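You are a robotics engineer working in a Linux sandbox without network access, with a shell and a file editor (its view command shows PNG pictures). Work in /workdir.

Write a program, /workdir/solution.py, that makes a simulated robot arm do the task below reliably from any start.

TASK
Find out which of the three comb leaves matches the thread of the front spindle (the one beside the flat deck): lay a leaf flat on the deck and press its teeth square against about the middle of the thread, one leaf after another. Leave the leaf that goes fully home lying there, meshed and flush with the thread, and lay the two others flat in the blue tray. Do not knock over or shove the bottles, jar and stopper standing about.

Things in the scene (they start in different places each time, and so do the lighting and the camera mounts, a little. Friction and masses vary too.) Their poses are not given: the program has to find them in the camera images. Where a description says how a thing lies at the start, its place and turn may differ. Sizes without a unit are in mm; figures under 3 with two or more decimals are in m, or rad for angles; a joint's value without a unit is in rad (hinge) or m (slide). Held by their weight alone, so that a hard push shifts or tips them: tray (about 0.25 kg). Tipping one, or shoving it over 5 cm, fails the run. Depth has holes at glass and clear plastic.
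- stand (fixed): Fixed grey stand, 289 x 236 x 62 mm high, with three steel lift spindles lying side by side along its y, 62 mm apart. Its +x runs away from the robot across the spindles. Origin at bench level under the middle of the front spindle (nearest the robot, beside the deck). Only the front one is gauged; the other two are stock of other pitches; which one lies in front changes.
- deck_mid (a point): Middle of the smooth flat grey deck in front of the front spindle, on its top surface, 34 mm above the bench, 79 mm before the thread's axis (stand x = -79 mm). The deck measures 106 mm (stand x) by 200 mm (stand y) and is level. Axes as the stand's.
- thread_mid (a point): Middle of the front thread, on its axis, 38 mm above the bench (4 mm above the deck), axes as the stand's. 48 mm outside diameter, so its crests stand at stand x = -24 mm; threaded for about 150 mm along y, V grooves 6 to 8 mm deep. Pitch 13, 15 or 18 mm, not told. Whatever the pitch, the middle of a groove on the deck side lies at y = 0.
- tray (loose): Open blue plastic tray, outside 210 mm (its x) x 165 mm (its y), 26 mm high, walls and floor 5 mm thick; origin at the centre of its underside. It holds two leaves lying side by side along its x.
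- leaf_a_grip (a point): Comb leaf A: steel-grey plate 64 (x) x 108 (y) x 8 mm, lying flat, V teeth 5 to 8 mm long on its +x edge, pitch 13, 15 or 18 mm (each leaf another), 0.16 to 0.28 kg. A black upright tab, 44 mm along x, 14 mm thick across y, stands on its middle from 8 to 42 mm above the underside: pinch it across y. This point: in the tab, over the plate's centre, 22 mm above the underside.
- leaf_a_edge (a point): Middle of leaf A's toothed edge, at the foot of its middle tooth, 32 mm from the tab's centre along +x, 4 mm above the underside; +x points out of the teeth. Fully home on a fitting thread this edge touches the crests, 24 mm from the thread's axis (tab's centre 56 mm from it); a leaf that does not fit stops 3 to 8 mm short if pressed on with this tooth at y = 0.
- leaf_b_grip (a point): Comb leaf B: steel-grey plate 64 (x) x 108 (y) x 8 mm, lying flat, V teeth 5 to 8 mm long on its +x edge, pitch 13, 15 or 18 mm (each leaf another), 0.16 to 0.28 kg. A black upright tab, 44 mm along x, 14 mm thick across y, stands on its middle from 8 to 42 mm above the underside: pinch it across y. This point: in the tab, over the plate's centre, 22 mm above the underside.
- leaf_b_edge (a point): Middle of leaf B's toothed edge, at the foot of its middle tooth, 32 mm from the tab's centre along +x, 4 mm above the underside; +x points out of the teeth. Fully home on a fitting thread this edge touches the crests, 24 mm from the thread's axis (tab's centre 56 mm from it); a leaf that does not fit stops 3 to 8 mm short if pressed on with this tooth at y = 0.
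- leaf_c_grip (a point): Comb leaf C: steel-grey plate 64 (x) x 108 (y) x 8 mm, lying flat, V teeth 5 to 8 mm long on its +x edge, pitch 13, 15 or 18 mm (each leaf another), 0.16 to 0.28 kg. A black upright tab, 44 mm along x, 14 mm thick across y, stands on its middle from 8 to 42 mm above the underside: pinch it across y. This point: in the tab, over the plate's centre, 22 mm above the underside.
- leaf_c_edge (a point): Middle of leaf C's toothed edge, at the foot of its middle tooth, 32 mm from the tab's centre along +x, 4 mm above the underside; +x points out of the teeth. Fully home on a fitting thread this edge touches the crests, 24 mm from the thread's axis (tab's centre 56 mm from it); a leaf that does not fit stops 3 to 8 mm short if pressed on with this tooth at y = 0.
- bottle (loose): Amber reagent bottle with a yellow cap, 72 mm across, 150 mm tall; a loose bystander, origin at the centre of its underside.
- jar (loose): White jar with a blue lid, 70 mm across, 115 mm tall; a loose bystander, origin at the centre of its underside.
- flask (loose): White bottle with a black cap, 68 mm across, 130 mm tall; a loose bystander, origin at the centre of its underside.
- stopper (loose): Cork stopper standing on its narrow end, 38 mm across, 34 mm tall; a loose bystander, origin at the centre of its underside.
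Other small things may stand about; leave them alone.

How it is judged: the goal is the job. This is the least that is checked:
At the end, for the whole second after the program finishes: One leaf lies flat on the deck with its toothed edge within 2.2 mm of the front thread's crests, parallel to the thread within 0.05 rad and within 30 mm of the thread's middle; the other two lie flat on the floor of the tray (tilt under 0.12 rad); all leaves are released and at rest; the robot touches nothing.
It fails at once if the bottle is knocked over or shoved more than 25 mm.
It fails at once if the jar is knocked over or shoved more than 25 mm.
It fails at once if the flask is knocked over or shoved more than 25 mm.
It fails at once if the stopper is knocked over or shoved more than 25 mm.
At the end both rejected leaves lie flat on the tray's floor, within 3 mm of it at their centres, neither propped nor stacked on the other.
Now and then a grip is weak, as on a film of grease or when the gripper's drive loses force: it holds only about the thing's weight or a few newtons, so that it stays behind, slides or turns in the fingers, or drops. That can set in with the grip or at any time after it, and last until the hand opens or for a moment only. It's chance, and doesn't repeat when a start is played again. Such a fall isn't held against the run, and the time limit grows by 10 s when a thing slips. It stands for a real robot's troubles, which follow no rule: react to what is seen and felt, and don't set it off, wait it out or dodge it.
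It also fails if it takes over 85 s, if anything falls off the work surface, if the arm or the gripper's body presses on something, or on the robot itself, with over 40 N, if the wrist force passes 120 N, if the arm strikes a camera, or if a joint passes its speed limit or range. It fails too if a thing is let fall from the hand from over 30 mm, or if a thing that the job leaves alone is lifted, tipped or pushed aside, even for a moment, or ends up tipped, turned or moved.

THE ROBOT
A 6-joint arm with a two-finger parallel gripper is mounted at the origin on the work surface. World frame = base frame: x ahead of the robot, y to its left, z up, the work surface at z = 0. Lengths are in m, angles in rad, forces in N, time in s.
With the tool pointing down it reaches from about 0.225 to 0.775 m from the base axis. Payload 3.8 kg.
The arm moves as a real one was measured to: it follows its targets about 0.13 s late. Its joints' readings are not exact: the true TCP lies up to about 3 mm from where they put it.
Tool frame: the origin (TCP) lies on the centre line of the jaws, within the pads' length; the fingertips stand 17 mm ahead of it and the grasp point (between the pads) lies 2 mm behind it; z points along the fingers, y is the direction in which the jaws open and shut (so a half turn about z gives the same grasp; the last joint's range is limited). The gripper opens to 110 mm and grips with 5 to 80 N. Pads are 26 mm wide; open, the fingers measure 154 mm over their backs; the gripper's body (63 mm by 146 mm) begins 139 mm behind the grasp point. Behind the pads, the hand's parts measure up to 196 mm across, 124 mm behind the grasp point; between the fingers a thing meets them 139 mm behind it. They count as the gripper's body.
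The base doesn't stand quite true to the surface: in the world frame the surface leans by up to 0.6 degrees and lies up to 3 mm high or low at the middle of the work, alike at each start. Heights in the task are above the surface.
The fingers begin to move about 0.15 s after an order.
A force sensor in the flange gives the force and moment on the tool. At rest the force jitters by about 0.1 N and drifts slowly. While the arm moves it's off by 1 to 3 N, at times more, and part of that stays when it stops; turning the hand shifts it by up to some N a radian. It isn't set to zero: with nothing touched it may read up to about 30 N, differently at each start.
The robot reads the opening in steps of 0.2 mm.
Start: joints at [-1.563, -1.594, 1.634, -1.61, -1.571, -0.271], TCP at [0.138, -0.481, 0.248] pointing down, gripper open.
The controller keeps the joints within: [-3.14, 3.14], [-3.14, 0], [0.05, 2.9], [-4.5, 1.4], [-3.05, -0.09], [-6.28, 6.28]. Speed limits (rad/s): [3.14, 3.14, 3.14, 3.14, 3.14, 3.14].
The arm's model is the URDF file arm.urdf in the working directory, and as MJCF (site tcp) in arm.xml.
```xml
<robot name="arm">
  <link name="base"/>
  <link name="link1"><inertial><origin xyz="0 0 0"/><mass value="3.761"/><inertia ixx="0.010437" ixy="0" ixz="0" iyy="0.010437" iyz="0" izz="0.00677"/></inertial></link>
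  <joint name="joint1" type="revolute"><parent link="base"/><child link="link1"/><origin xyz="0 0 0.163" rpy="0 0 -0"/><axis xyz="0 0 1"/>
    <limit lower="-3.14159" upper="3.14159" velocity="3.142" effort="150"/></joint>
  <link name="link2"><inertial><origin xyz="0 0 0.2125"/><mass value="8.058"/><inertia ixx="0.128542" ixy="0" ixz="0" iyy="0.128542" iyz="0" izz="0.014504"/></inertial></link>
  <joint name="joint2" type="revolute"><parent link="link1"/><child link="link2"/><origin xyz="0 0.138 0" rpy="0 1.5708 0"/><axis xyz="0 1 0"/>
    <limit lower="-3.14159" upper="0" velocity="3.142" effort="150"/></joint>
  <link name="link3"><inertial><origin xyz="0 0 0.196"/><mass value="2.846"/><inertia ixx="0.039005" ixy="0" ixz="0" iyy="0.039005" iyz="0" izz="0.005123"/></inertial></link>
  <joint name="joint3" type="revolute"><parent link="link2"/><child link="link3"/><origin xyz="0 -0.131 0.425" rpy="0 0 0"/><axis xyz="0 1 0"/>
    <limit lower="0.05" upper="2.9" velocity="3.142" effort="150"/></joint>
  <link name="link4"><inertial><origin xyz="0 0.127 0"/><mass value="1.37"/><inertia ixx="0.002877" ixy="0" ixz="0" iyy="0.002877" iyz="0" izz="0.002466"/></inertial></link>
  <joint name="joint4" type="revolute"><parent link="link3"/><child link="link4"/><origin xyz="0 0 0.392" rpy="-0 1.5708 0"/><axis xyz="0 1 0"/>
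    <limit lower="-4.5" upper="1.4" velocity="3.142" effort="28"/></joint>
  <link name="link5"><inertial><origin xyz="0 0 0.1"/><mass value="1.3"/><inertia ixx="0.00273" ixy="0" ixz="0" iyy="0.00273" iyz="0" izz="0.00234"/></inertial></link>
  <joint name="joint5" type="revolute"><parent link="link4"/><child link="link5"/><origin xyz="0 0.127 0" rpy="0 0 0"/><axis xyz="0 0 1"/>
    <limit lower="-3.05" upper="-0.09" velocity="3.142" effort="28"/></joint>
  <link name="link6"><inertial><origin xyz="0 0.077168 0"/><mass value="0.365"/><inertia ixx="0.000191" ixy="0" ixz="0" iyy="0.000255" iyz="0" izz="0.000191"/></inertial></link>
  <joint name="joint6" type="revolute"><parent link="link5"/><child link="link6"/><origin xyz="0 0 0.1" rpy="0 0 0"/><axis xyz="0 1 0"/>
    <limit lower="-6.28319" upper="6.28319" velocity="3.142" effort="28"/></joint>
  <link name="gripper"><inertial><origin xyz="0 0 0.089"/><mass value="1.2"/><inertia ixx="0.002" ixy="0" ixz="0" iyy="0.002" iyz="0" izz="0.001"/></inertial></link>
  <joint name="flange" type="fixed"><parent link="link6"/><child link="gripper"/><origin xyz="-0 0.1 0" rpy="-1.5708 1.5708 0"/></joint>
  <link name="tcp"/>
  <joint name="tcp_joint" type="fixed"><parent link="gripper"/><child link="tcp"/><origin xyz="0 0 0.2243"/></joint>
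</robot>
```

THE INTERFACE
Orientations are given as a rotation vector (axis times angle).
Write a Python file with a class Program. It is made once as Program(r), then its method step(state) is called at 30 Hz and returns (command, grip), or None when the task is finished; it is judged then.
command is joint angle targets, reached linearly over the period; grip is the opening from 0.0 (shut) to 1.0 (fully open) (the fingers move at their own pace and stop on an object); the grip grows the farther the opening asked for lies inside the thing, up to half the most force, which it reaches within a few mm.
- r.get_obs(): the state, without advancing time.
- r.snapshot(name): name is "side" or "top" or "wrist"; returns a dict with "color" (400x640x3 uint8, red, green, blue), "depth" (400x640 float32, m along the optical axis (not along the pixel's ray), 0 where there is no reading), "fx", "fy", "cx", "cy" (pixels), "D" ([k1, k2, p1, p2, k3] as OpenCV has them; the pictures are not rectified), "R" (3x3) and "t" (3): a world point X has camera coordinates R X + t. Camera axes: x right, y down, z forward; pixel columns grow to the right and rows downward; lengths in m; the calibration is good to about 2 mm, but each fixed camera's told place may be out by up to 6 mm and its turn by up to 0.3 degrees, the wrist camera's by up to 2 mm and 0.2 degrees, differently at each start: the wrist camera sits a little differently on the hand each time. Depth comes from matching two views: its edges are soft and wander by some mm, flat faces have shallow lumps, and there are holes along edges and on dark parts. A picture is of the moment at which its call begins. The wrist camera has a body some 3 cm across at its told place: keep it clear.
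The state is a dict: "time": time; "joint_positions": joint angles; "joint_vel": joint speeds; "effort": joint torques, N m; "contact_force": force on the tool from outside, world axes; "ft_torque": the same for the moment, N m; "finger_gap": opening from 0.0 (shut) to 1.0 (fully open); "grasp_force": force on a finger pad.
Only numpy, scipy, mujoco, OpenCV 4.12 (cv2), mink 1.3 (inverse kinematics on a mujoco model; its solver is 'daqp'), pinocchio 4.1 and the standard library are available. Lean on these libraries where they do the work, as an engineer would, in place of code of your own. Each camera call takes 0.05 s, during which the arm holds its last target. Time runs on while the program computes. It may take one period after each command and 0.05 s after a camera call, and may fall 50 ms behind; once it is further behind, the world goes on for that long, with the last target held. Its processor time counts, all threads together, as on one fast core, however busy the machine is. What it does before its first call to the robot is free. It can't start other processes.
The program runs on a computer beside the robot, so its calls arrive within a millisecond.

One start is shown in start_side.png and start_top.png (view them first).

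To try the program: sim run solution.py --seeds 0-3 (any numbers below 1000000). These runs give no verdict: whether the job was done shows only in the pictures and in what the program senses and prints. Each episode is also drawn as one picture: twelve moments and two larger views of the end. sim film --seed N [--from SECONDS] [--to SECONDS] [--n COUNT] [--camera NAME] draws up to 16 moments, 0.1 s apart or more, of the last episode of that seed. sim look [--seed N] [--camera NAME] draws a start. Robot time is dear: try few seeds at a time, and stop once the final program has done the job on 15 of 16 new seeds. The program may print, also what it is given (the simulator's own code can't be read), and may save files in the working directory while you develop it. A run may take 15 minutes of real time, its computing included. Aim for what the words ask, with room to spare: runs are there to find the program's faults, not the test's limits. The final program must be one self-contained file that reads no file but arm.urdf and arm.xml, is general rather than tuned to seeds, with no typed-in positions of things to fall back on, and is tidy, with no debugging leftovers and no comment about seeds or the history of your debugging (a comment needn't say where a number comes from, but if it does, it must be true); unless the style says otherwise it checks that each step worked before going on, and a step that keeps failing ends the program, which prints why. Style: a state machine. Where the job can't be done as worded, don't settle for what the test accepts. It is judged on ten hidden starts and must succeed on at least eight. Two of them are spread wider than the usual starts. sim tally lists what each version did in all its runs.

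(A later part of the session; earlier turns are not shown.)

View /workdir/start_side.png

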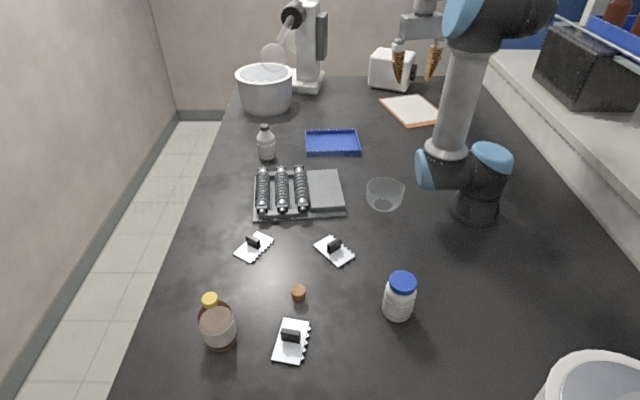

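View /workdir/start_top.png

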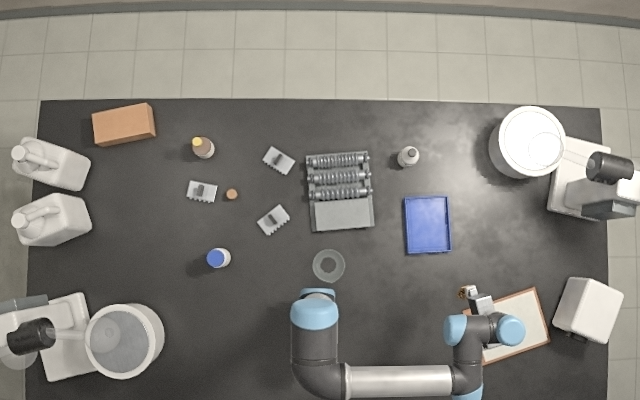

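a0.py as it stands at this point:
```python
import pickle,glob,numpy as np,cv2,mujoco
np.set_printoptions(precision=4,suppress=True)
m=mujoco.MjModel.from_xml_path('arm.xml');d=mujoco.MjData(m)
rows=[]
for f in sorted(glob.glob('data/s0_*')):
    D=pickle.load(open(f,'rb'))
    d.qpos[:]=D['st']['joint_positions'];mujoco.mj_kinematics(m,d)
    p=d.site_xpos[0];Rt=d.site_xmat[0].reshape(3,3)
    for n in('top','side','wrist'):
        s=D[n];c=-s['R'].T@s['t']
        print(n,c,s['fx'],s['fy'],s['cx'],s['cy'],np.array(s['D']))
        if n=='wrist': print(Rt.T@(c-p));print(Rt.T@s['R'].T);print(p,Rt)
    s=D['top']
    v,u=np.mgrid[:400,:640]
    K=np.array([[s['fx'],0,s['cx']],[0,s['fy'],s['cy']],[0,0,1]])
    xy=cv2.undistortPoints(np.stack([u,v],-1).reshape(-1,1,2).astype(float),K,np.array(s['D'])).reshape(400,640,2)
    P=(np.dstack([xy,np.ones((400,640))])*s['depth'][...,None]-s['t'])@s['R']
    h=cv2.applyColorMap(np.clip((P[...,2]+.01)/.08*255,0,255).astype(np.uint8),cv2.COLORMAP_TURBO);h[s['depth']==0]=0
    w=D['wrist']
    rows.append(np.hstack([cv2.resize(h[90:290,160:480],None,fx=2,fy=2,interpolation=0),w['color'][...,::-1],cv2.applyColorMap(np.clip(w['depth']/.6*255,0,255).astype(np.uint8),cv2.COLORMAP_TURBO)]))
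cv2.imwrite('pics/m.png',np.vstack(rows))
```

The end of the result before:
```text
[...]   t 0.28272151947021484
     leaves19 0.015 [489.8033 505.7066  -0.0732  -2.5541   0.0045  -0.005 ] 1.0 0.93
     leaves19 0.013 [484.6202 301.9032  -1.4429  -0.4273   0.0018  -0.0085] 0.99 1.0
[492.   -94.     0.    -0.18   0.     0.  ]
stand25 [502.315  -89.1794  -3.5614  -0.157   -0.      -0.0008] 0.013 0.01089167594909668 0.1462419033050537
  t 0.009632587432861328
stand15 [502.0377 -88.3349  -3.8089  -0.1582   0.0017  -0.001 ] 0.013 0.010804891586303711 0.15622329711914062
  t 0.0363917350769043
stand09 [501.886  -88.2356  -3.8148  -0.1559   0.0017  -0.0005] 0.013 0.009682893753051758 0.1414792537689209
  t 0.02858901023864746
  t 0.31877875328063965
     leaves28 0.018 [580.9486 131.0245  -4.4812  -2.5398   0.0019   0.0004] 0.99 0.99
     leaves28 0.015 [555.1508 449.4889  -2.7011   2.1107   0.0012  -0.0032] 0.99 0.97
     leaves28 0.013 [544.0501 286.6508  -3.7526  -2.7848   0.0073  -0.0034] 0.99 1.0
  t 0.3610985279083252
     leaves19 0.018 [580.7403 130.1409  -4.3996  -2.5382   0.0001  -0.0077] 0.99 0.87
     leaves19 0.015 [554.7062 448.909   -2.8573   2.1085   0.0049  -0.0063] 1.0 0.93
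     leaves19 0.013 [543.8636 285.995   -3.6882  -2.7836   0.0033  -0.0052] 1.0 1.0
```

```bash
cd /workdir; cat > wrap.txt <<'E'

# ---- development wrapper
import pickle as _pk, time as _tm
_Base = Program
class _R:
    def __init__(s, r, p): s.r, s.p = r, p
    def get_obs(s): return s.r.get_obs()
    def snapshot(s, n):
        d = s.r.snapshot(n); p = s.p
        _pk.dump(('shot', dict(d, name=n, state=p.action.__name__, time=p.obs['time'], hand=p.hand(), in_hand=p.in_hand, holding=p.holding,
                  pitch=p.leaf and p.leaf.pitch, stand=p.stand, tray=p.tray)), p.f); p.f.flush()
        return d
class Program(_Base):
    def __init__(s, r):
        s.fn = f'data/r_{_tm.time_ns()//1000%10**10}.pkl'; s.f = open(s.fn, 'wb'); print(s.fn); s.last = None; s.trace = []
        super().__init__(_R(r, s))
    def step(s, st):
        out = super().step(st)
        n = s.action.__name__
        if n != s.last: s.trace.append(f"{n}@{st['time']:.1f}"); s.last = n
        _pk.dump(('tick', dict(st, state=n, target=s.arm.target.copy(), hand=s.hand(), opening=s.opening, stand=s.stand)), s.f)
        if out is None:
            s.f.flush()
            if VERBOSE: print(' '.join(s.trace))
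            print('thread', s.thread_pitch, [(l.pitch, l.fits, np.round(np.array(s.seating(l.pose))*1000,1).tolist() if l.fits else np.round(relative(s.tray,l.pose)[:3,3]*1000,1).tolist()) for l in s.leaves.values()])
        return out
E
cat > go.sh <<'E'
#!/bin/bash
(cat solution.py wrap.txt; echo "VERBOSE=${V:-0}"; [ -n "$2" ] && cat $2) > dev.py
sim run dev.py --seeds $1
E
chmod +x go.sh; cat > ld.py <<'E'
import pickle,numpy as np
np.set_printoptions(precision=2,suppress=True,linewidth=220)
def load(fn):
    f=open(fn,'rb');sh=[];tk=[]
    while True:
        try:k,d=pickle.load(f)
        except Exception:break
        (sh if k=='shot' else tk).append(d)
    return sh,tk
E
V=1 ./go.sh 2
```

```text
seed 2: stopped at 71.58 s: the program stopped with an error, or used up its computing time (71.58 s, 0.2 s of it while the program computed)
  peaks (forces smoothed over 0.04 s; joint_speed as a share of its limit): {'wrist_N': 21.01, 'joint_speed': 0.72}
  printed:
    Traceback (most recent call last):
      File "/workdir/dev.py", line 977, in step
        out = super().step(st)
      File "/workdir/dev.py", line 603, in step
        next(self.action)
        ~~~~^^^^^^^^^^^^^
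      File "/workdir/dev.py", line 680, in grasp
        if leaf.pitch not in self.note_leaves((yield from self.look())):
                                               ^^^^^^^^^^^^^^^^^^^^^^
      File "/workdir/dev.py", line 857, in look
        view = View(self.r.snapshot("wrist"))
                    ~~~~~~~~~~~~~~~^^^^^^^^^
      File "/workdir/dev.py", line 969, in snapshot
        _pk.dump(('shot', dict(d, name=n, state=p.action.__name__, time=p.obs['time'], hand=p.hand(), in_hand=p.in_hand, holding=p.holding,
        ~~~~~~~~^^^^^^^^^^^^^^^^^^^^^^^^^^^^^^^^^^^^^^^^^^^^^^^^^^^^^^^^^^^^^^^^^^^^^^^^^^^^^^^^^^^^^^^^^^^^^^^^^^^^^^^^^^^^^^^^^^^^^^^^^^^
    OSError: [Errno 27] File too large
    data/r_1275895875.pkl
    [ 19.2 s] 15 mm leaf: 5.5 mm from the crests
    [ 37.5 s] 13 mm leaf: 4.1 mm from the crests
    [ 58.1 s] 18 mm leaf: 0.8 mm from the crests
seed 2 drawn, picture: /workdir/pics/film_8_2.png
1 run
```

View /workdir/pics/film_8_2.png

```bash
cd /workdir; ls -la data/r_*; cat > v.py <<'E'
import sys,cv2,numpy as np,solution as S
from ld import load
sh,tk=load(sys.argv[1]);last=None
for t in tk:
    if t['state']!=last: print('%s@%.1f'%(t['state'],t['time']),end=' ');last=t['state']
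print()
sel=sys.argv[2].split(',');ims=[]
def draw(im,v,T,o,z,k):
    for u in v.project(S.to_world(T,np.c_[o[:,:2],np.full(len(o),z)])): cv2.circle(im,tuple(((u+.5)*k-.5).round().astype(int).tolist()),1,(0,0,255),-1)
for s in sh:
    if s['state'] not in sel or (len(sys.argv)>3 and not float(sys.argv[3])<s['time']<float(sys.argv[4])): continue
    v=S.View(s);k=2;im=cv2.resize(s['color'][...,::-1],None,fx=k,fy=k,interpolation=cv2.INTER_CUBIC)
    if s['holding']:
        T=S.measure_held_leaf(v,s['hand']@s['in_hand'],s['pitch'])
        if T is not None:
            draw(im,v,T,S.LEAF_OUTLINES[s['pitch']],.008,k);h=S.relative(s['hand'],T);r=S.relative(s['stand'],T)
            print('%.1f'%s['time'],s['state'],'hand',np.r_[h[:3,3],S.yaw_of(h),h[:2,2]]*1000,'stand',np.r_[r[:3,3],S.yaw_of(r),r[:2,2]]*1000)
    else:
        for p,m in S.find_leaves(v).items():
            draw(im,v,m.pose,S.LEAF_OUTLINES[p],.008,k);r=S.relative(s['stand'],m.pose);print('%.1f'%s['time'],s['state'],p,'stand',np.r_[r[:3,3],S.yaw_of(r),r[:2,2]]*1000,'%.2f %.2f'%(m.score,m.seen))
    draw(im,v,s['stand']@S.pose(S.DECK_X),S.DECK_OUTLINE,S.DECK_Z,k)
    im=im[60:620,200:1080].copy();cv2.putText(im,'%s %.1f'%(s['state'],s['time']),(5,25),0,.8,(0,255,255),2);ims.append(im)
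ims=ims[:8]
if len(ims)%2: ims.append(ims[0]*0)
cv2.imwrite('pics/m.png',np.vstack([np.hstack(ims[i:i+2]) for i in range(0,len(ims),2)]))
E
python3 v.py data/r_1275895875.pkl lift,carry,press,inspect,grasp >/tmp/o; cat /tmp/o;  python3 v.py data/r_1275895875.pkl press,inspect >/dev/null
cat > f.py <<'E'
import sys,numpy as np,solution as S
from ld import load
sh,tk=load(sys.argv[1]);a,b=map(float,sys.argv[2:4]);f0=None
for t in tk[::int(sys.argv[4]) if len(sys.argv)>4 else 1]:
    if a<=t['time']<=b:
        R=t['stand'][:3,:3]
        if f0 is None:f0=t['contact_force'];m0=t['ft_torque']
        print('%.2f'%t['time'],t['state'],S.to_local(t['stand'],t['target'][:3])*1000,S.to_local(t['stand'],t['hand'][:3,3])*1000,(t['contact_force']-f0)@R,'%.1f %.1f'%(t['finger_gap']*110,t['grasp_force']))
E
python3 f.py data/r_1275895875.pkl 15 20 2;python3 f.py data/r_1275895875.pkl 53.5 59.5 2
```

View /workdir/pics/m.png

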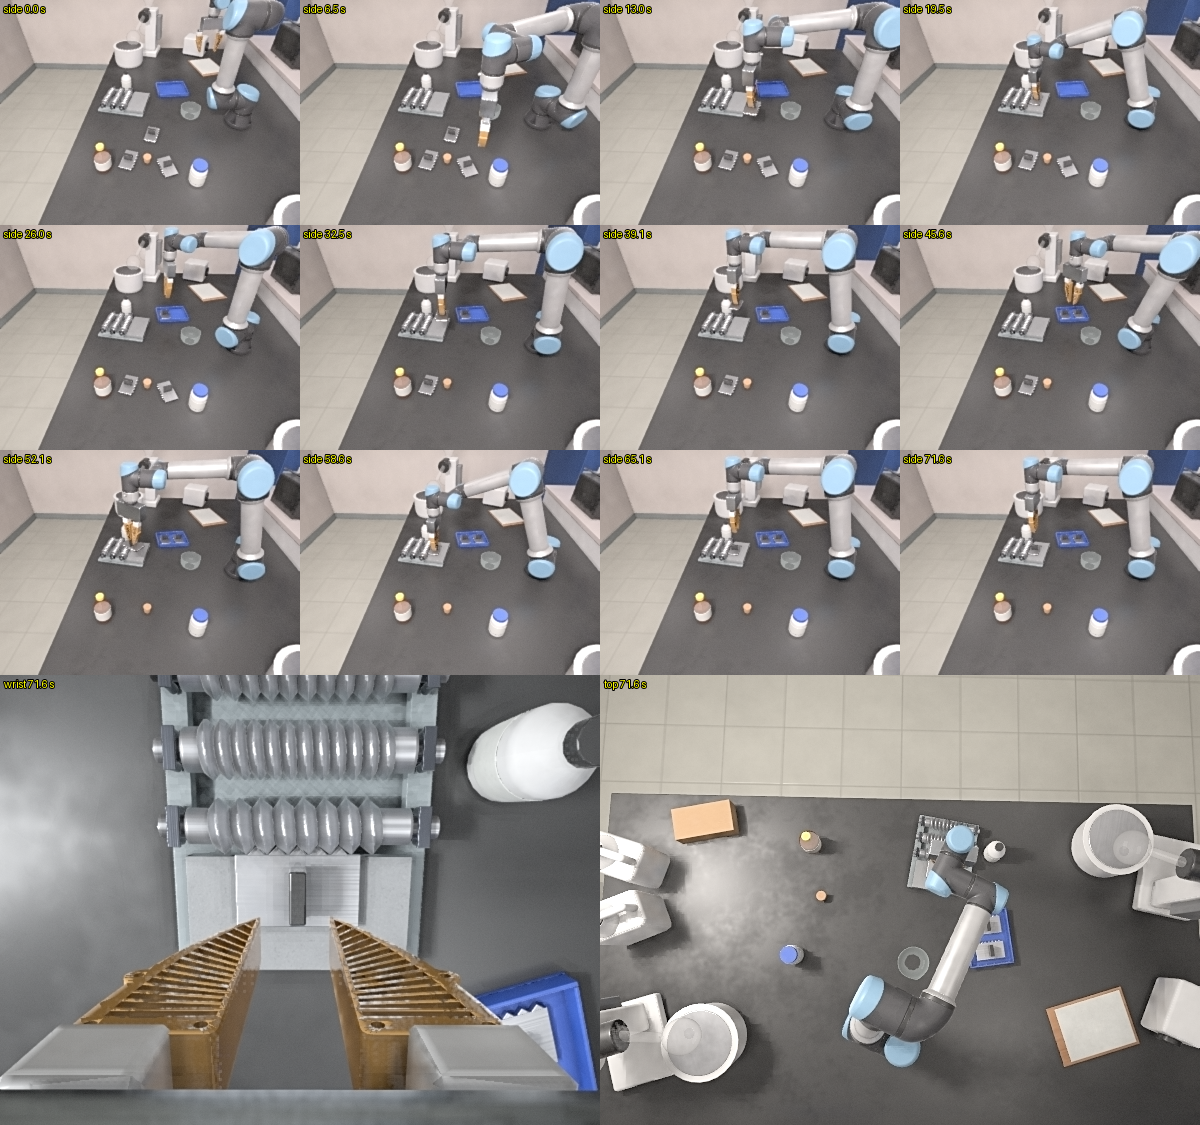

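```text
-rw-r--r-- 1 agent agent 67108864 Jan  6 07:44 data/r_1275895875.pkl
survey@0.0 look_at_tray@0.0 look_at_stand@1.5 look_for_leaves@3.7 grasp@6.5 lift@11.3 carry@12.2 set_down@16.1 press@17.5 lift@19.2 carry@20.1 set_down@22.1 release@23.9 inspect@24.6 grasp@25.6 lift@29.4 carry@30.2 set_down@34.0 press@35.5 lift@37.5 carry@38.4 set_down@41.4 release@43.0 inspect@43.8 grasp@44.8 lift@49.1 carry@50.0 set_down@53.9 press@55.3 release@58.1 inspect@58.9 recover@59.7 grasp@61.9 recover@63.3 grasp@64.1 recover@64.8 grasp@65.7 recover@66.5 grasp@68.6 recover@70.0 grasp@70.8 
9.4 grasp 0.013 stand [-322.53  447.75    0.92  518.45   -3.73   -5.31] 0.99 0.99
9.4 grasp 0.015 stand [-209.36  254.32    0.44 3111.58   -1.     -5.21] 0.99 0.78
12.2 lift hand [  0.84  -0.09 -28.94  -5.25   7.18   2.36] stand [-210.29  254.36   77.66 3106.36   -6.84   -2.1 ]
16.1 carry hand [  0.51   0.11 -29.02  -3.     4.82   3.11] stand [-68.56   0.19  77.47   2.25   5.55   2.92]
19.2 press hand [  0.43   0.14 -28.83  -5.25   5.97   0.1 ] stand [-61.49   0.05  34.24  -2.31   8.92   0.14]
20.1 lift hand [  0.42   0.14 -28.9   -3.75   7.35   0.24] stand [-66.75   0.    77.51  -0.74   7.81   0.12]
22.1 carry hand [  0.79   0.47 -28.91  -9.75   4.79   1.74] stand [-227.3  -206.27   77.39  290.85    5.46    1.05]
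25.6 inspect 0.015 stand [-226.01 -207.81    5.43  308.62   -1.36    1.73] 0.97 0.79
27.5 grasp 0.013 stand [-325.3   448.28    0.82  513.22    2.59   -0.82] 0.99 0.81
30.2 lift hand [ -0.67  -0.14 -28.96   6.75   7.02   0.47] stand [-325.9   447.67   77.88  519.97    6.24    4.08]
34.0 carry hand [ -1.45   0.2  -28.9   -1.5    8.37   0.65] stand [-69.02   0.35  77.53  -8.27   9.16   0.36]
37.5 press hand [ -1.47   0.13 -28.84  -3.     2.13  -0.12] stand [-60.16   0.08  34.08  -1.5    5.16  -0.25]
38.4 lift hand [ -1.41   0.13 -28.92  -0.75   4.4    0.12] stand [-66.66  -0.06  77.42   0.77   4.82   0.02]
41.4 carry hand [ -1.22   0.41 -28.87  -5.25   5.81  -0.34] stand [-319.12 -234.49   77.54  292.47    7.01   -0.78]
44.8 inspect 0.015 stand [-226.76 -207.7     5.45  305.65    2.47    2.81] 0.98 1.00
44.8 inspect 0.013 stand [-318.   -235.98    5.48  303.64   -1.9     2.21] 0.98 0.80
47.3 grasp 0.018 stand [-131.62  447.3     0.56 3082.33   -2.62   -5.75] 0.99 0.79
50.0 lift hand [  1.04  -0.36 -28.97   9.     8.1    2.28] stand [-132.71  447.58   77.65 3091.31   -7.74   -1.59]
53.9 carry hand [  0.44   0.04 -28.98  -1.5    4.04   2.68] stand [-68.85   0.41  77.49 -10.48   4.86   2.44]
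58.1 press hand [ -0.22   0.06 -28.77  -1.5    0.94   0.94] stand [-56.8    0.58  34.09   0.34   4.03   0.07]
15.00 carry [-71.09   4.02 212.5 ] [-75.95  12.65 212.34] [0. 0. 0.] 11.8 40.0
15.07 carry [-69.83   1.75 212.49] [-73.63   8.44 212.26] [ 0.47 -0.04  0.41] 11.8 40.0
15.13 carry [-69.08   0.38 212.49] [-71.8    5.09 212.23] [0.9  0.23 0.55] 11.8 40.0
15.20 carry [-68.82  -0.08 212.49] [-70.43   2.62 212.23] [ 1.38  1.12 -0.59] 11.8 40.0
15.27 carry [-68.83  -0.07 208.46] [-69.56   1.03 212.22] [ 0.8  -0.04 -0.43] 11.8 40.0
15.33 carry [-68.83  -0.06 196.99] [-69.04   0.28 211.54] [0.64 0.76 1.61] 11.8 40.0
15.40 carry [-68.84  -0.05 179.82] [-68.66  -0.05 207.33] [1.19 0.   3.16] 11.8 40.0
15.47 carry [-68.85  -0.03 159.57] [-68.4   -0.15 197.32] [ 0.75 -0.27  3.04] 11.8 40.0
15.53 carry [-68.86  -0.01 139.32] [-68.34  -0.17 181.92] [ 0.71 -0.54  0.47] 11.8 40.0
15.60 carry [-68.87   0.01 122.16] [-68.39  -0.15 163.16] [ 0.5  -0.83  1.06] 11.8 40.0
15.67 carry [-68.87   0.02 110.68] [-68.58  -0.09 143.94] [ 2.2   1.18 -0.65] 11.8 40.0
15.73 carry [-68.87   0.02 106.66] [-68.92   0.01 127.03] [ 1.66  0.9  -0.69] 11.8 40.0
15.80 carry [-68.87   0.02 106.66] [-69.27   0.11 115.15] [ 1.24  1.15 -1.3 ] 11.8 40.0
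15.87 carry [-68.87   0.02 106.66] [-69.43   0.15 109.15] [ 0.81  0.67 -1.06] 11.8 40.0
15.93 carry [-68.87   0.02 106.66] [-69.21   0.11 107.25] [ 1.29  0.61 -0.02] 11.8 40.0
16.00 carry [-68.87   0.02 106.66] [-69.12   0.07 106.65] [0.86 0.07 0.01] 11.8 40.0
16.07 set_down [-68.87   0.02 105.69] [-69.05   0.07 106.49] [0.96 0.28 0.51] 11.8 40.0
16.18 set_down [-68.81  -0.01  98.52] [-68.98   0.04 106.34] [0.93 0.1  0.92] 11.8 40.0
16.25 set_down [-68.71  -0.06  86.92] [-68.81   0.   104.4 ] [ 1.06 -0.03  2.04] 11.8 40.0
16.32 set_down [-68.61  -0.11  75.31] [-68.52  -0.07  98.35] [1.18 0.23 2.21] 11.8 40.0
16.38 set_down [-68.56  -0.14  68.14] [-68.53  -0.09  88.51] [ 1.26 -0.73  1.21] 11.8 40.0
16.45 set_down [-68.55  -0.14  67.18] [-68.73  -0.06  78.24] [ 1.15 -0.07 -1.8 ] 11.8 40.0
16.52 set_down [-68.55  -0.14  67.18] [-69.03  -0.01  71.17] [ 1.27 -0.66 -1.65] 11.8 40.0
16.58 set_down [-68.55  -0.14  67.18] [-68.95  -0.03  68.21] [ 1.03  0.08 -0.62] 11.8 40.0
16.65 set_down [-68.55  -0.14  67.18] [-68.87  -0.08  67.3 ] [ 0.94  0.11 -0.09] 11.8 40.0
16.72 set_down [-68.55  -0.14  67.18] [-68.75  -0.07  67.04] [ 1.13  0.08 -0.  ] 11.8 40.0
16.78 set_down [-68.55  -0.14  66.64] [-68.71  -0.1   66.97] [ 0.95 -0.22 -0.12] 11.8 40.0
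16.85 set_down [-68.55  -0.14  66.11] [-68.69  -0.09  66.84] [ 1.13 -0.11  0.22] 11.8 40.0
16.92 set_down [-68.55  -0.14  65.58] [-68.7   -0.11  66.46] [ 1.3  -0.28  0.35] 11.8 40.0
16.98 set_down [-68.55  -0.14  65.04] [-68.69  -0.11  66.01] [ 1.04  0.06 -0.33] 11.8 40.0
17.05 set_down [-68.55  -0.14  64.51] [-68.71  -0.1   65.46] [ 1.11 -0.   -0.11] 11.8 40.0
17.12 set_down [-68.55  -0.14  63.98] [-68.7   -0.11  64.94] [ 1.13  0.51 -0.13] 11.8 40.0
17.18 set_down [-68.55  -0.14  63.44] [-68.71  -0.1   64.4 ] [ 0.55 -0.25 -0.27] 11.8 40.0
17.25 set_down [-68.55  -0.14  62.91] [-68.69  -0.08  63.88] [ 1.18  0.23 -0.28] 11.8 40.0
17.32 set_down [-68.55  -0.14  62.38] [-68.71  -0.1   63.34] [0.96 0.27 0.23] 11.8 40.0
17.38 set_down [-68.55  -0.14  63.12] [-68.55  -0.13  63.07] [-0.67  0.59  6.98] 11.8 40.0
17.45 set_down [-68.55  -0.14  63.12] [-68.47  -0.14  63.1 ] [1.05 0.08 3.14] 11.8 40.0
17.52 press [-68.22  -0.14  63.12] [-68.48  -0.14  63.12] [ 1.46 -0.05  2.3 ] 11.8 40.0
17.58 press [-67.88  -0.14  63.12] [-68.45  -0.13  63.13] [ 0.28 -0.04  2.78] 11.8 40.0
17.65 press [-67.55  -0.14  63.12] [-68.26  -0.05  63.11] [ 0.72 -0.02  2.49] 11.8 40.0
17.72 press [-67.22  -0.14  63.12] [-67.96  -0.11  63.13] [0.58 0.01 2.34] 11.8 40.0
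17.78 press [-66.88  -0.14  63.12] [-67.65  -0.11  63.12] [0.21 0.05 2.34] 11.8 40.0
17.85 press [-66.55  -0.14  63.12] [-67.32  -0.1   63.13] [ 0.49 -0.    2.46] 11.8 40.0
17.92 press [-66.22  -0.14  63.12] [-66.98  -0.13  63.14] [ 0.31 -0.29  2.55] 11.8 40.0
17.98 press [-65.88  -0.14  63.12] [-66.66  -0.14  63.13] [0.24 0.22 2.5 ] 11.8 40.0
18.05 press [-65.55  -0.14  63.12] [-66.32  -0.13  63.13] [0.6  0.07 2.62] 11.8 40.0
18.12 press [-65.22  -0.14  63.12] [-65.98  -0.11  63.15] [0.73 0.16 2.5 ] 11.8 40.0
18.18 press [-64.88  -0.14  63.12] [-65.64  -0.14  63.15] [0.63 0.08 2.49] 11.8 40.0
18.25 press [-64.55  -0.14  63.12] [-65.31  -0.14  63.15] [0.56 0.39 2.92] 11.8 40.0
18.32 press [-64.22  -0.14  63.12] [-64.99  -0.12  63.12] [0.89 0.4  2.48] 11.8 40.0
18.38 press [-63.88  -0.14  63.12] [-64.64  -0.13  63.14] [0.77 0.05 2.75] 11.8 40.0
18.45 press [-63.55  -0.14  63.12] [-64.31  -0.14  63.14] [0.44 0.47 2.63] 11.8 40.0
18.52 press [-63.22  -0.14  63.12] [-63.98  -0.11  63.11] [0.23 0.71 2.26] 11.8 40.0
18.58 press [-62.88  -0.14  63.12] [-63.68  -0.14  63.1 ] [0.15 0.45 2.54] 11.8 40.0
18.65 press [-62.55  -0.14  63.12] [-63.32  -0.14  63.14] [0.32 0.44 2.54] 11.8 40.0
18.72 press [-62.22  -0.14  63.12] [-63.01  -0.13  63.11] [-0.07  0.39  2.74] 11.8 40.0
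18.78 press [-61.88  -0.14  63.12] [-62.75  -0.15  63.14] [-1.75  0.64  4.21] 11.8 40.0
18.85 press [-61.55  -0.14  63.12] [-62.58  -0.1   63.13] [-3.83  0.62  5.42] 11.8 40.0
18.92 press [-61.22  -0.14  63.12] [-62.41  -0.13  63.11] [-6.2   0.84  6.84] 11.8 40.0
18.98 press [-60.88  -0.14  63.12] [-62.27  -0.09  63.07] [-8.62  1.23  7.99] 11.8 40.0
19.05 press [-60.55  -0.14  63.12] [-62.1   -0.1   63.07] [-10.65   1.12   9.41] 11.8 40.0
19.12 press [-60.55  -0.14  63.12] [-61.96  -0.1   63.06] [-12.82   1.16  11.19] 11.8 40.0
19.18 press [-60.55  -0.14  63.12] [-61.86  -0.08  63.06] [-14.32   1.41  11.85] 11.8 40.0
19.30 lift [-63.81  -0.14  63.37] [-61.84  -0.1   63.05] [-14.61   1.36  12.29] 11.8 40.0
19.37 lift [-67.06  -0.14  63.62] [-62.17  -0.16  63.07] [-3.54  0.41  3.41] 11.8 40.0
19.43 lift [-67.06  -0.14  67.73] [-63.88  -0.14  63.23] [ 0.95  0.48 -0.87] 11.8 40.0
19.50 lift [-67.06  -0.15  78.49] [-66.04  -0.06  64.03] [ 1.27  0.17 -2.21] 11.8 40.0
19.57 lift [-67.05  -0.17  91.79] [-67.15  -0.01  68.22] [ 0.95  0.04 -3.08] 11.8 40.0
19.63 lift [-67.04  -0.18 102.56] [-67.37  -0.04  77.19] [ 1.64 -0.82 -2.12] 11.8 40.0
19.70 lift [-67.04  -0.18 106.67] [-67.13  -0.13  88.66] [ 0.82 -0.21 -0.35] 11.8 40.0
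19.77 lift [-67.04  -0.18 106.67] [-66.81  -0.22  98.6 ] [1.52 0.2  1.9 ] 11.8 40.0
19.83 lift [-67.04  -0.18 106.67] [-66.73  -0.24 103.96] [ 1.19 -0.3   0.71] 11.8 40.0
19.90 lift [-67.04  -0.18 106.67] [-66.94  -0.19 105.74] [ 0.64  0.29 -0.45] 11.8 40.0
19.97 lift [-67.04  -0.18 106.67] [-67.09  -0.16 106.24] [ 1.1   0.3  -1.03] 11.8 40.0
53.50 carry [-69.08   0.31 106.72] [-69.16   0.31 127.04] [0. 0. 0.] 11.8 40.0
53.57 carry [-69.08   0.31 106.72] [-69.51   0.42 115.13] [-0.3   0.58  0.09] 11.8 40.0
53.63 carry [-69.08   0.31 106.72] [-69.67   0.46 109.14] [-1.04  1.34  1.62] 11.8 40.0
53.70 carry [-69.08   0.31 106.72] [-69.44   0.38 107.24] [-0.05  0.37  3.39] 11.8 40.0
53.77 carry [-69.08   0.31 106.72] [-69.36   0.38 106.63] [0.05 0.69 3.45] 11.8 40.0
53.83 carry [-69.08   0.31 106.72] [-69.29   0.36 106.49] [-0.25  0.86  3.55] 11.8 40.0
53.95 set_down [-69.02   0.28 102.94] [-69.24   0.37 106.44] [-0.11  0.5   3.75] 11.8 40.0
54.02 set_down [-68.87   0.18  93.04] [-69.11   0.31 105.82] [-0.19  0.31  5.15] 11.8 40.0
54.08 set_down [-68.68   0.06  80.8 ] [-68.82   0.24 101.97] [-0.22  0.23  5.4 ] 11.8 40.0
54.15 set_down [-68.53  -0.03  70.9 ] [-68.63   0.14  93.67] [-1.04  0.35  5.35] 11.8 40.0
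54.22 set_down [-68.47  -0.07  67.11] [-68.68   0.11  83.14] [-0.12  0.33  2.05] 11.8 40.0
54.28 set_down [-68.47  -0.07  67.11] [-68.91   0.09  74.09] [-0.35 -0.1   1.11] 11.8 40.0
54.35 set_down [-68.47  -0.07  67.11] [-69.04   0.08  69.17] [-0.22 -0.1   1.84] 11.8 40.0
54.42 set_down [-68.47  -0.07  67.11] [-68.89   0.04  67.49] [0.55 0.26 2.91] 11.8 40.0
54.48 set_down [-68.47  -0.07  67.11] [-68.77   0.01  67.  ] [0.26 0.3  3.28] 11.8 40.0
54.55 set_down [-68.47  -0.07  66.85] [-68.69  -0.    66.88] [-0.03  0.42  3.51] 11.8 40.0
54.62 set_down [-68.47  -0.07  66.31] [-68.67  -0.03  66.82] [0.2  0.44 3.76] 11.8 40.0
54.68 set_down [-68.47  -0.07  65.78] [-68.65  -0.02  66.54] [0.34 0.4  3.58] 11.8 40.0
54.75 set_down [-68.48  -0.07  65.25] [-68.65  -0.02  66.1 ] [-0.22  0.46  3.41] 11.8 40.0
54.82 set_down [-68.48  -0.06  64.71] [-68.65  -0.02  65.62] [-0.4   0.6   3.34] 11.8 40.0
54.88 set_down [-68.48  -0.06  64.18] [-68.66  -0.03  65.1 ] [-0.32  0.56  3.51] 11.8 40.0
54.95 set_down [-68.48  -0.06  63.65] [-68.67  -0.02  64.57] [-0.42  0.5   3.45] 11.8 40.0
55.02 set_down [-68.48  -0.06  63.11] [-68.69  -0.01  64.  ] [-0.34  0.41  3.31] 11.8 40.0
55.08 set_down [-68.48  -0.06  62.58] [-68.68  -0.01  63.47] [-0.29  0.17  3.19] 11.8 40.0
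55.15 set_down [-68.48  -0.06  62.05] [-68.64  -0.01  62.99] [-1.33 -0.35  6.83] 11.8 40.0
55.22 set_down [-68.48  -0.06  62.91] [-68.39  -0.06  62.89] [-2.09  0.65 12.48] 11.8 40.0
55.28 set_down [-68.48  -0.06  62.91] [-68.34  -0.08  62.92] [-0.43  0.73  7.96] 11.8 40.0
55.35 press [-68.14  -0.06  62.91] [-68.37  -0.08  62.94] [0.02 0.4  6.82] 11.8 40.0
55.42 press [-67.81  -0.06  62.91] [-68.33  -0.05  62.95] [-1.14  0.41  7.44] 11.8 40.0
55.48 press [-67.48  -0.06  62.91] [-68.17  -0.01  62.94] [-0.7   0.92  6.93] 11.8 40.0
55.55 press [-67.14  -0.06  62.91] [-67.89  -0.03  62.94] [-0.95  0.33  7.01] 11.8 40.0
55.62 press [-66.81  -0.06  62.91] [-67.56  -0.04  62.95] [-0.85  0.45  7.17] 11.8 40.0
55.68 press [-66.48  -0.06  62.91] [-67.23  -0.06  62.94] [-1.08  0.64  6.91] 11.8 40.0
55.75 press [-66.14  -0.06  62.91] [-66.91  -0.05  62.95] [-0.89  0.4   7.09] 11.8 40.0
55.82 press [-65.81  -0.06  62.91] [-66.57  -0.03  62.94] [-0.89  0.37  7.31] 11.8 40.0
55.88 press [-65.48  -0.06  62.91] [-66.24  -0.04  62.95] [-0.84  0.42  7.48] 11.8 40.0
55.95 press [-65.14  -0.06  62.91] [-65.9   -0.04  62.97] [-1.09  0.77  7.57] 11.8 40.0
56.02 press [-64.81  -0.06  62.91] [-65.57  -0.06  62.95] [-1.18  0.08  7.05] 11.8 40.0
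56.08 press [-64.48  -0.06  62.91] [-65.24  -0.06  62.95] [-0.96  0.22  7.11] 11.8 40.0
56.15 press [-64.14  -0.06  62.91] [-64.9   -0.06  62.95] [-1.08  0.55  7.01] 11.8 40.0
56.22 press [-63.81  -0.06  62.91] [-64.57  -0.06  62.94] [-1.    0.77  7.13] 11.8 40.0
56.28 press [-63.48  -0.06  62.91] [-64.24  -0.04  62.94] [-1.17  0.56  6.61] 11.8 40.0
56.35 press [-63.14  -0.06  62.91] [-63.9   -0.07  62.96] [-0.84  0.38  6.37] 11.8 40.0
56.42 press [-62.81  -0.06  62.91] [-63.58  -0.05  62.95] [-1.03  0.43  6.52] 11.8 40.0
56.48 press [-62.48  -0.06  62.91] [-63.23  -0.05  62.96] [-1.06  0.74  6.31] 11.8 40.0
56.55 press [-62.14  -0.06  62.91] [-62.92  -0.07  62.94] [-0.88  0.74  6.72] 11.8 40.0
56.62 press [-61.81  -0.06  62.91] [-62.59  -0.06  62.94] [-1.33  0.69  6.69] 11.8 40.0
56.68 press [-61.48  -0.06  62.91] [-62.24  -0.08  62.97] [-1.05  0.56  6.62] 11.8 40.0
56.75 press [-61.14  -0.06  62.91] [-61.92  -0.06  62.93] [-1.13  0.46  6.89] 11.8 40.0
56.82 press [-60.81  -0.06  62.91] [-61.58  -0.06  62.94] [-1.14  0.53  6.35] 11.8 40.0
56.88 press [-60.48  -0.06  62.91] [-61.24  -0.06  62.94] [-0.74  0.89  6.31] 11.8 40.0
56.95 press [-60.14  -0.06  62.91] [-60.92  -0.05  62.95] [-0.7   0.54  6.35] 11.8 40.0
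57.02 press [-59.81  -0.06  62.91] [-60.56  -0.07  62.96] [-0.93  0.4   6.69] 11.8 40.0
57.08 press [-59.48  -0.06  62.91] [-60.25  -0.05  62.95] [-0.89  0.47  6.99] 11.8 40.0
57.15 press [-59.14  -0.06  62.91] [-59.91  -0.06  62.94] [-0.99  0.41  6.6 ] 11.8 40.0
57.22 press [-58.81  -0.06  62.91] [-59.57  -0.04  62.95] [-1.27  0.7   6.22] 11.8 40.0
57.28 press [-58.48  -0.06  62.91] [-59.24  -0.06  62.96] [-0.92 -0.08  6.63] 11.8 40.0
57.35 press [-58.14  -0.06  62.91] [-58.89  -0.06  62.97] [-0.49  0.39  6.83] 11.8 40.0
57.42 press [-57.81  -0.06  62.91] [-58.57  -0.06  62.95] [-1.15  0.32  6.7 ] 11.8 40.0
57.48 press [-57.48  -0.06  62.91] [-58.24  -0.06  62.95] [-1.02  0.56  6.5 ] 11.8 40.0
57.55 press [-57.14  -0.06  62.91] [-57.93  -0.05  62.93] [-1.36  0.96  6.9 ] 11.8 40.0
57.62 press [-56.81  -0.06  62.91] [-57.68  -0.01  62.95] [-3.81  1.39  8.72] 11.8 40.0
57.68 press [-56.48  -0.06  62.91] [-57.52   0.05  62.95] [-5.65  1.75 10.29] 11.8 40.0
57.75 press [-56.14  -0.06  62.91] [-57.34   0.12  62.92] [-7.68  2.36 11.  ] 11.8 40.0
57.82 press [-55.81  -0.06  62.91] [-57.14   0.2   62.93] [-9.41  3.04 12.56] 11.8 40.0
57.88 press [-55.48  -0.06  62.91] [-56.96   0.3   62.9 ] [-11.08   3.74  13.87] 11.8 40.0
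57.95 press [-55.14  -0.06  62.91] [-56.78   0.37  62.87] [-12.95   4.25  14.96] 11.8 40.0
58.02 press [-55.14  -0.06  62.91] [-56.61   0.49  62.85] [-15.13   4.73  16.63] 11.8 40.0
58.08 press [-55.14  -0.06  62.91] [-56.51   0.52  62.86] [-16.69   5.15  17.27] 11.8 40.0
58.20 release [-55.14  -0.06  62.91] [-56.49   0.53  62.85] [-17.56   4.96  17.59] 11.8 40.0
58.27 release [-55.14  -0.06  62.91] [-56.47   0.5   62.88] [-17.55   5.26  17.67] 11.8 40.0
58.33 release [-55.14  -0.06  62.91] [-56.44   0.49  62.87] [-14.8    4.08  13.54] 13.6 6.8
58.40 release [-55.14  -0.06  62.91] [-55.23   0.04  63.06] [-0.1  0.7  6.2] 29.4 0.0
58.47 release [-55.14  -0.06  62.91] [-55.13  -0.04  62.99] [-0.26  0.66  5.76] 35.9 0.0
58.53 release [-55.14  -0.06  62.91] [-55.15  -0.05  62.91] [-0.56  0.47  5.96] 37.5 0.0
58.60 release [-55.14  -0.06  66.88] [-55.14  -0.06  62.92] [-0.45  0.87  5.96] 37.9 0.0
58.67 release [-55.14  -0.06  77.52] [-55.29  -0.03  63.56] [-0.21  1.5   4.61] 37.9 0.0
58.73 release [-55.14  -0.06  91.47] [-55.51   0.02  67.6 ] [-1.39  0.43  3.3 ] 37.9 0.0
58.80 release [-55.14  -0.06 104.28] [-55.47   0.02  76.58] [-1.57  1.24  4.93] 37.9 0.0
58.87 release [-55.14  -0.06 111.9 ] [-55.18  -0.08  88.74] [-1.16  1.03  5.54] 37.9 0.0
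58.93 inspect [-55.14  -0.06 113.97] [-54.88  -0.13 100.49] [-0.4   1.16  6.14] 37.9 0.0
59.00 inspect [-55.14  -0.07 122.13] [-54.72  -0.18 108.47] [0.34 0.03 6.34] 37.9 0.0
59.07 inspect [-55.13  -0.09 136.85] [-55.05  -0.07 113.78] [-0.29  0.58  4.51] 37.9 0.0
59.13 inspect [-55.12  -0.1  155.2 ] [-55.36  -0.01 121.93] [-0.68  0.51  3.56] 37.9 0.0
59.20 inspect [-55.12  -0.12 173.54] [-55.3   -0.08 135.04] [-0.9   0.55  4.36] 37.9 0.0
59.27 inspect [-55.11  -0.13 188.26] [-55.04  -0.14 151.7 ] [-0.49  1.66  4.64] 37.9 0.0
59.33 inspect [-55.1   -0.14 196.42] [-54.75  -0.23 168.95] [-0.91 -0.6   7.1 ] 37.9 0.0
59.40 inspect [-55.1   -0.14 197.49] [-54.58  -0.28 183.4 ] [-0.46 -0.97  7.44] 37.9 0.0
59.47 inspect [-55.1   -0.14 197.49] [-54.54  -0.29 192.4 ] [0.59 0.53 7.16] 37.9 0.0
```

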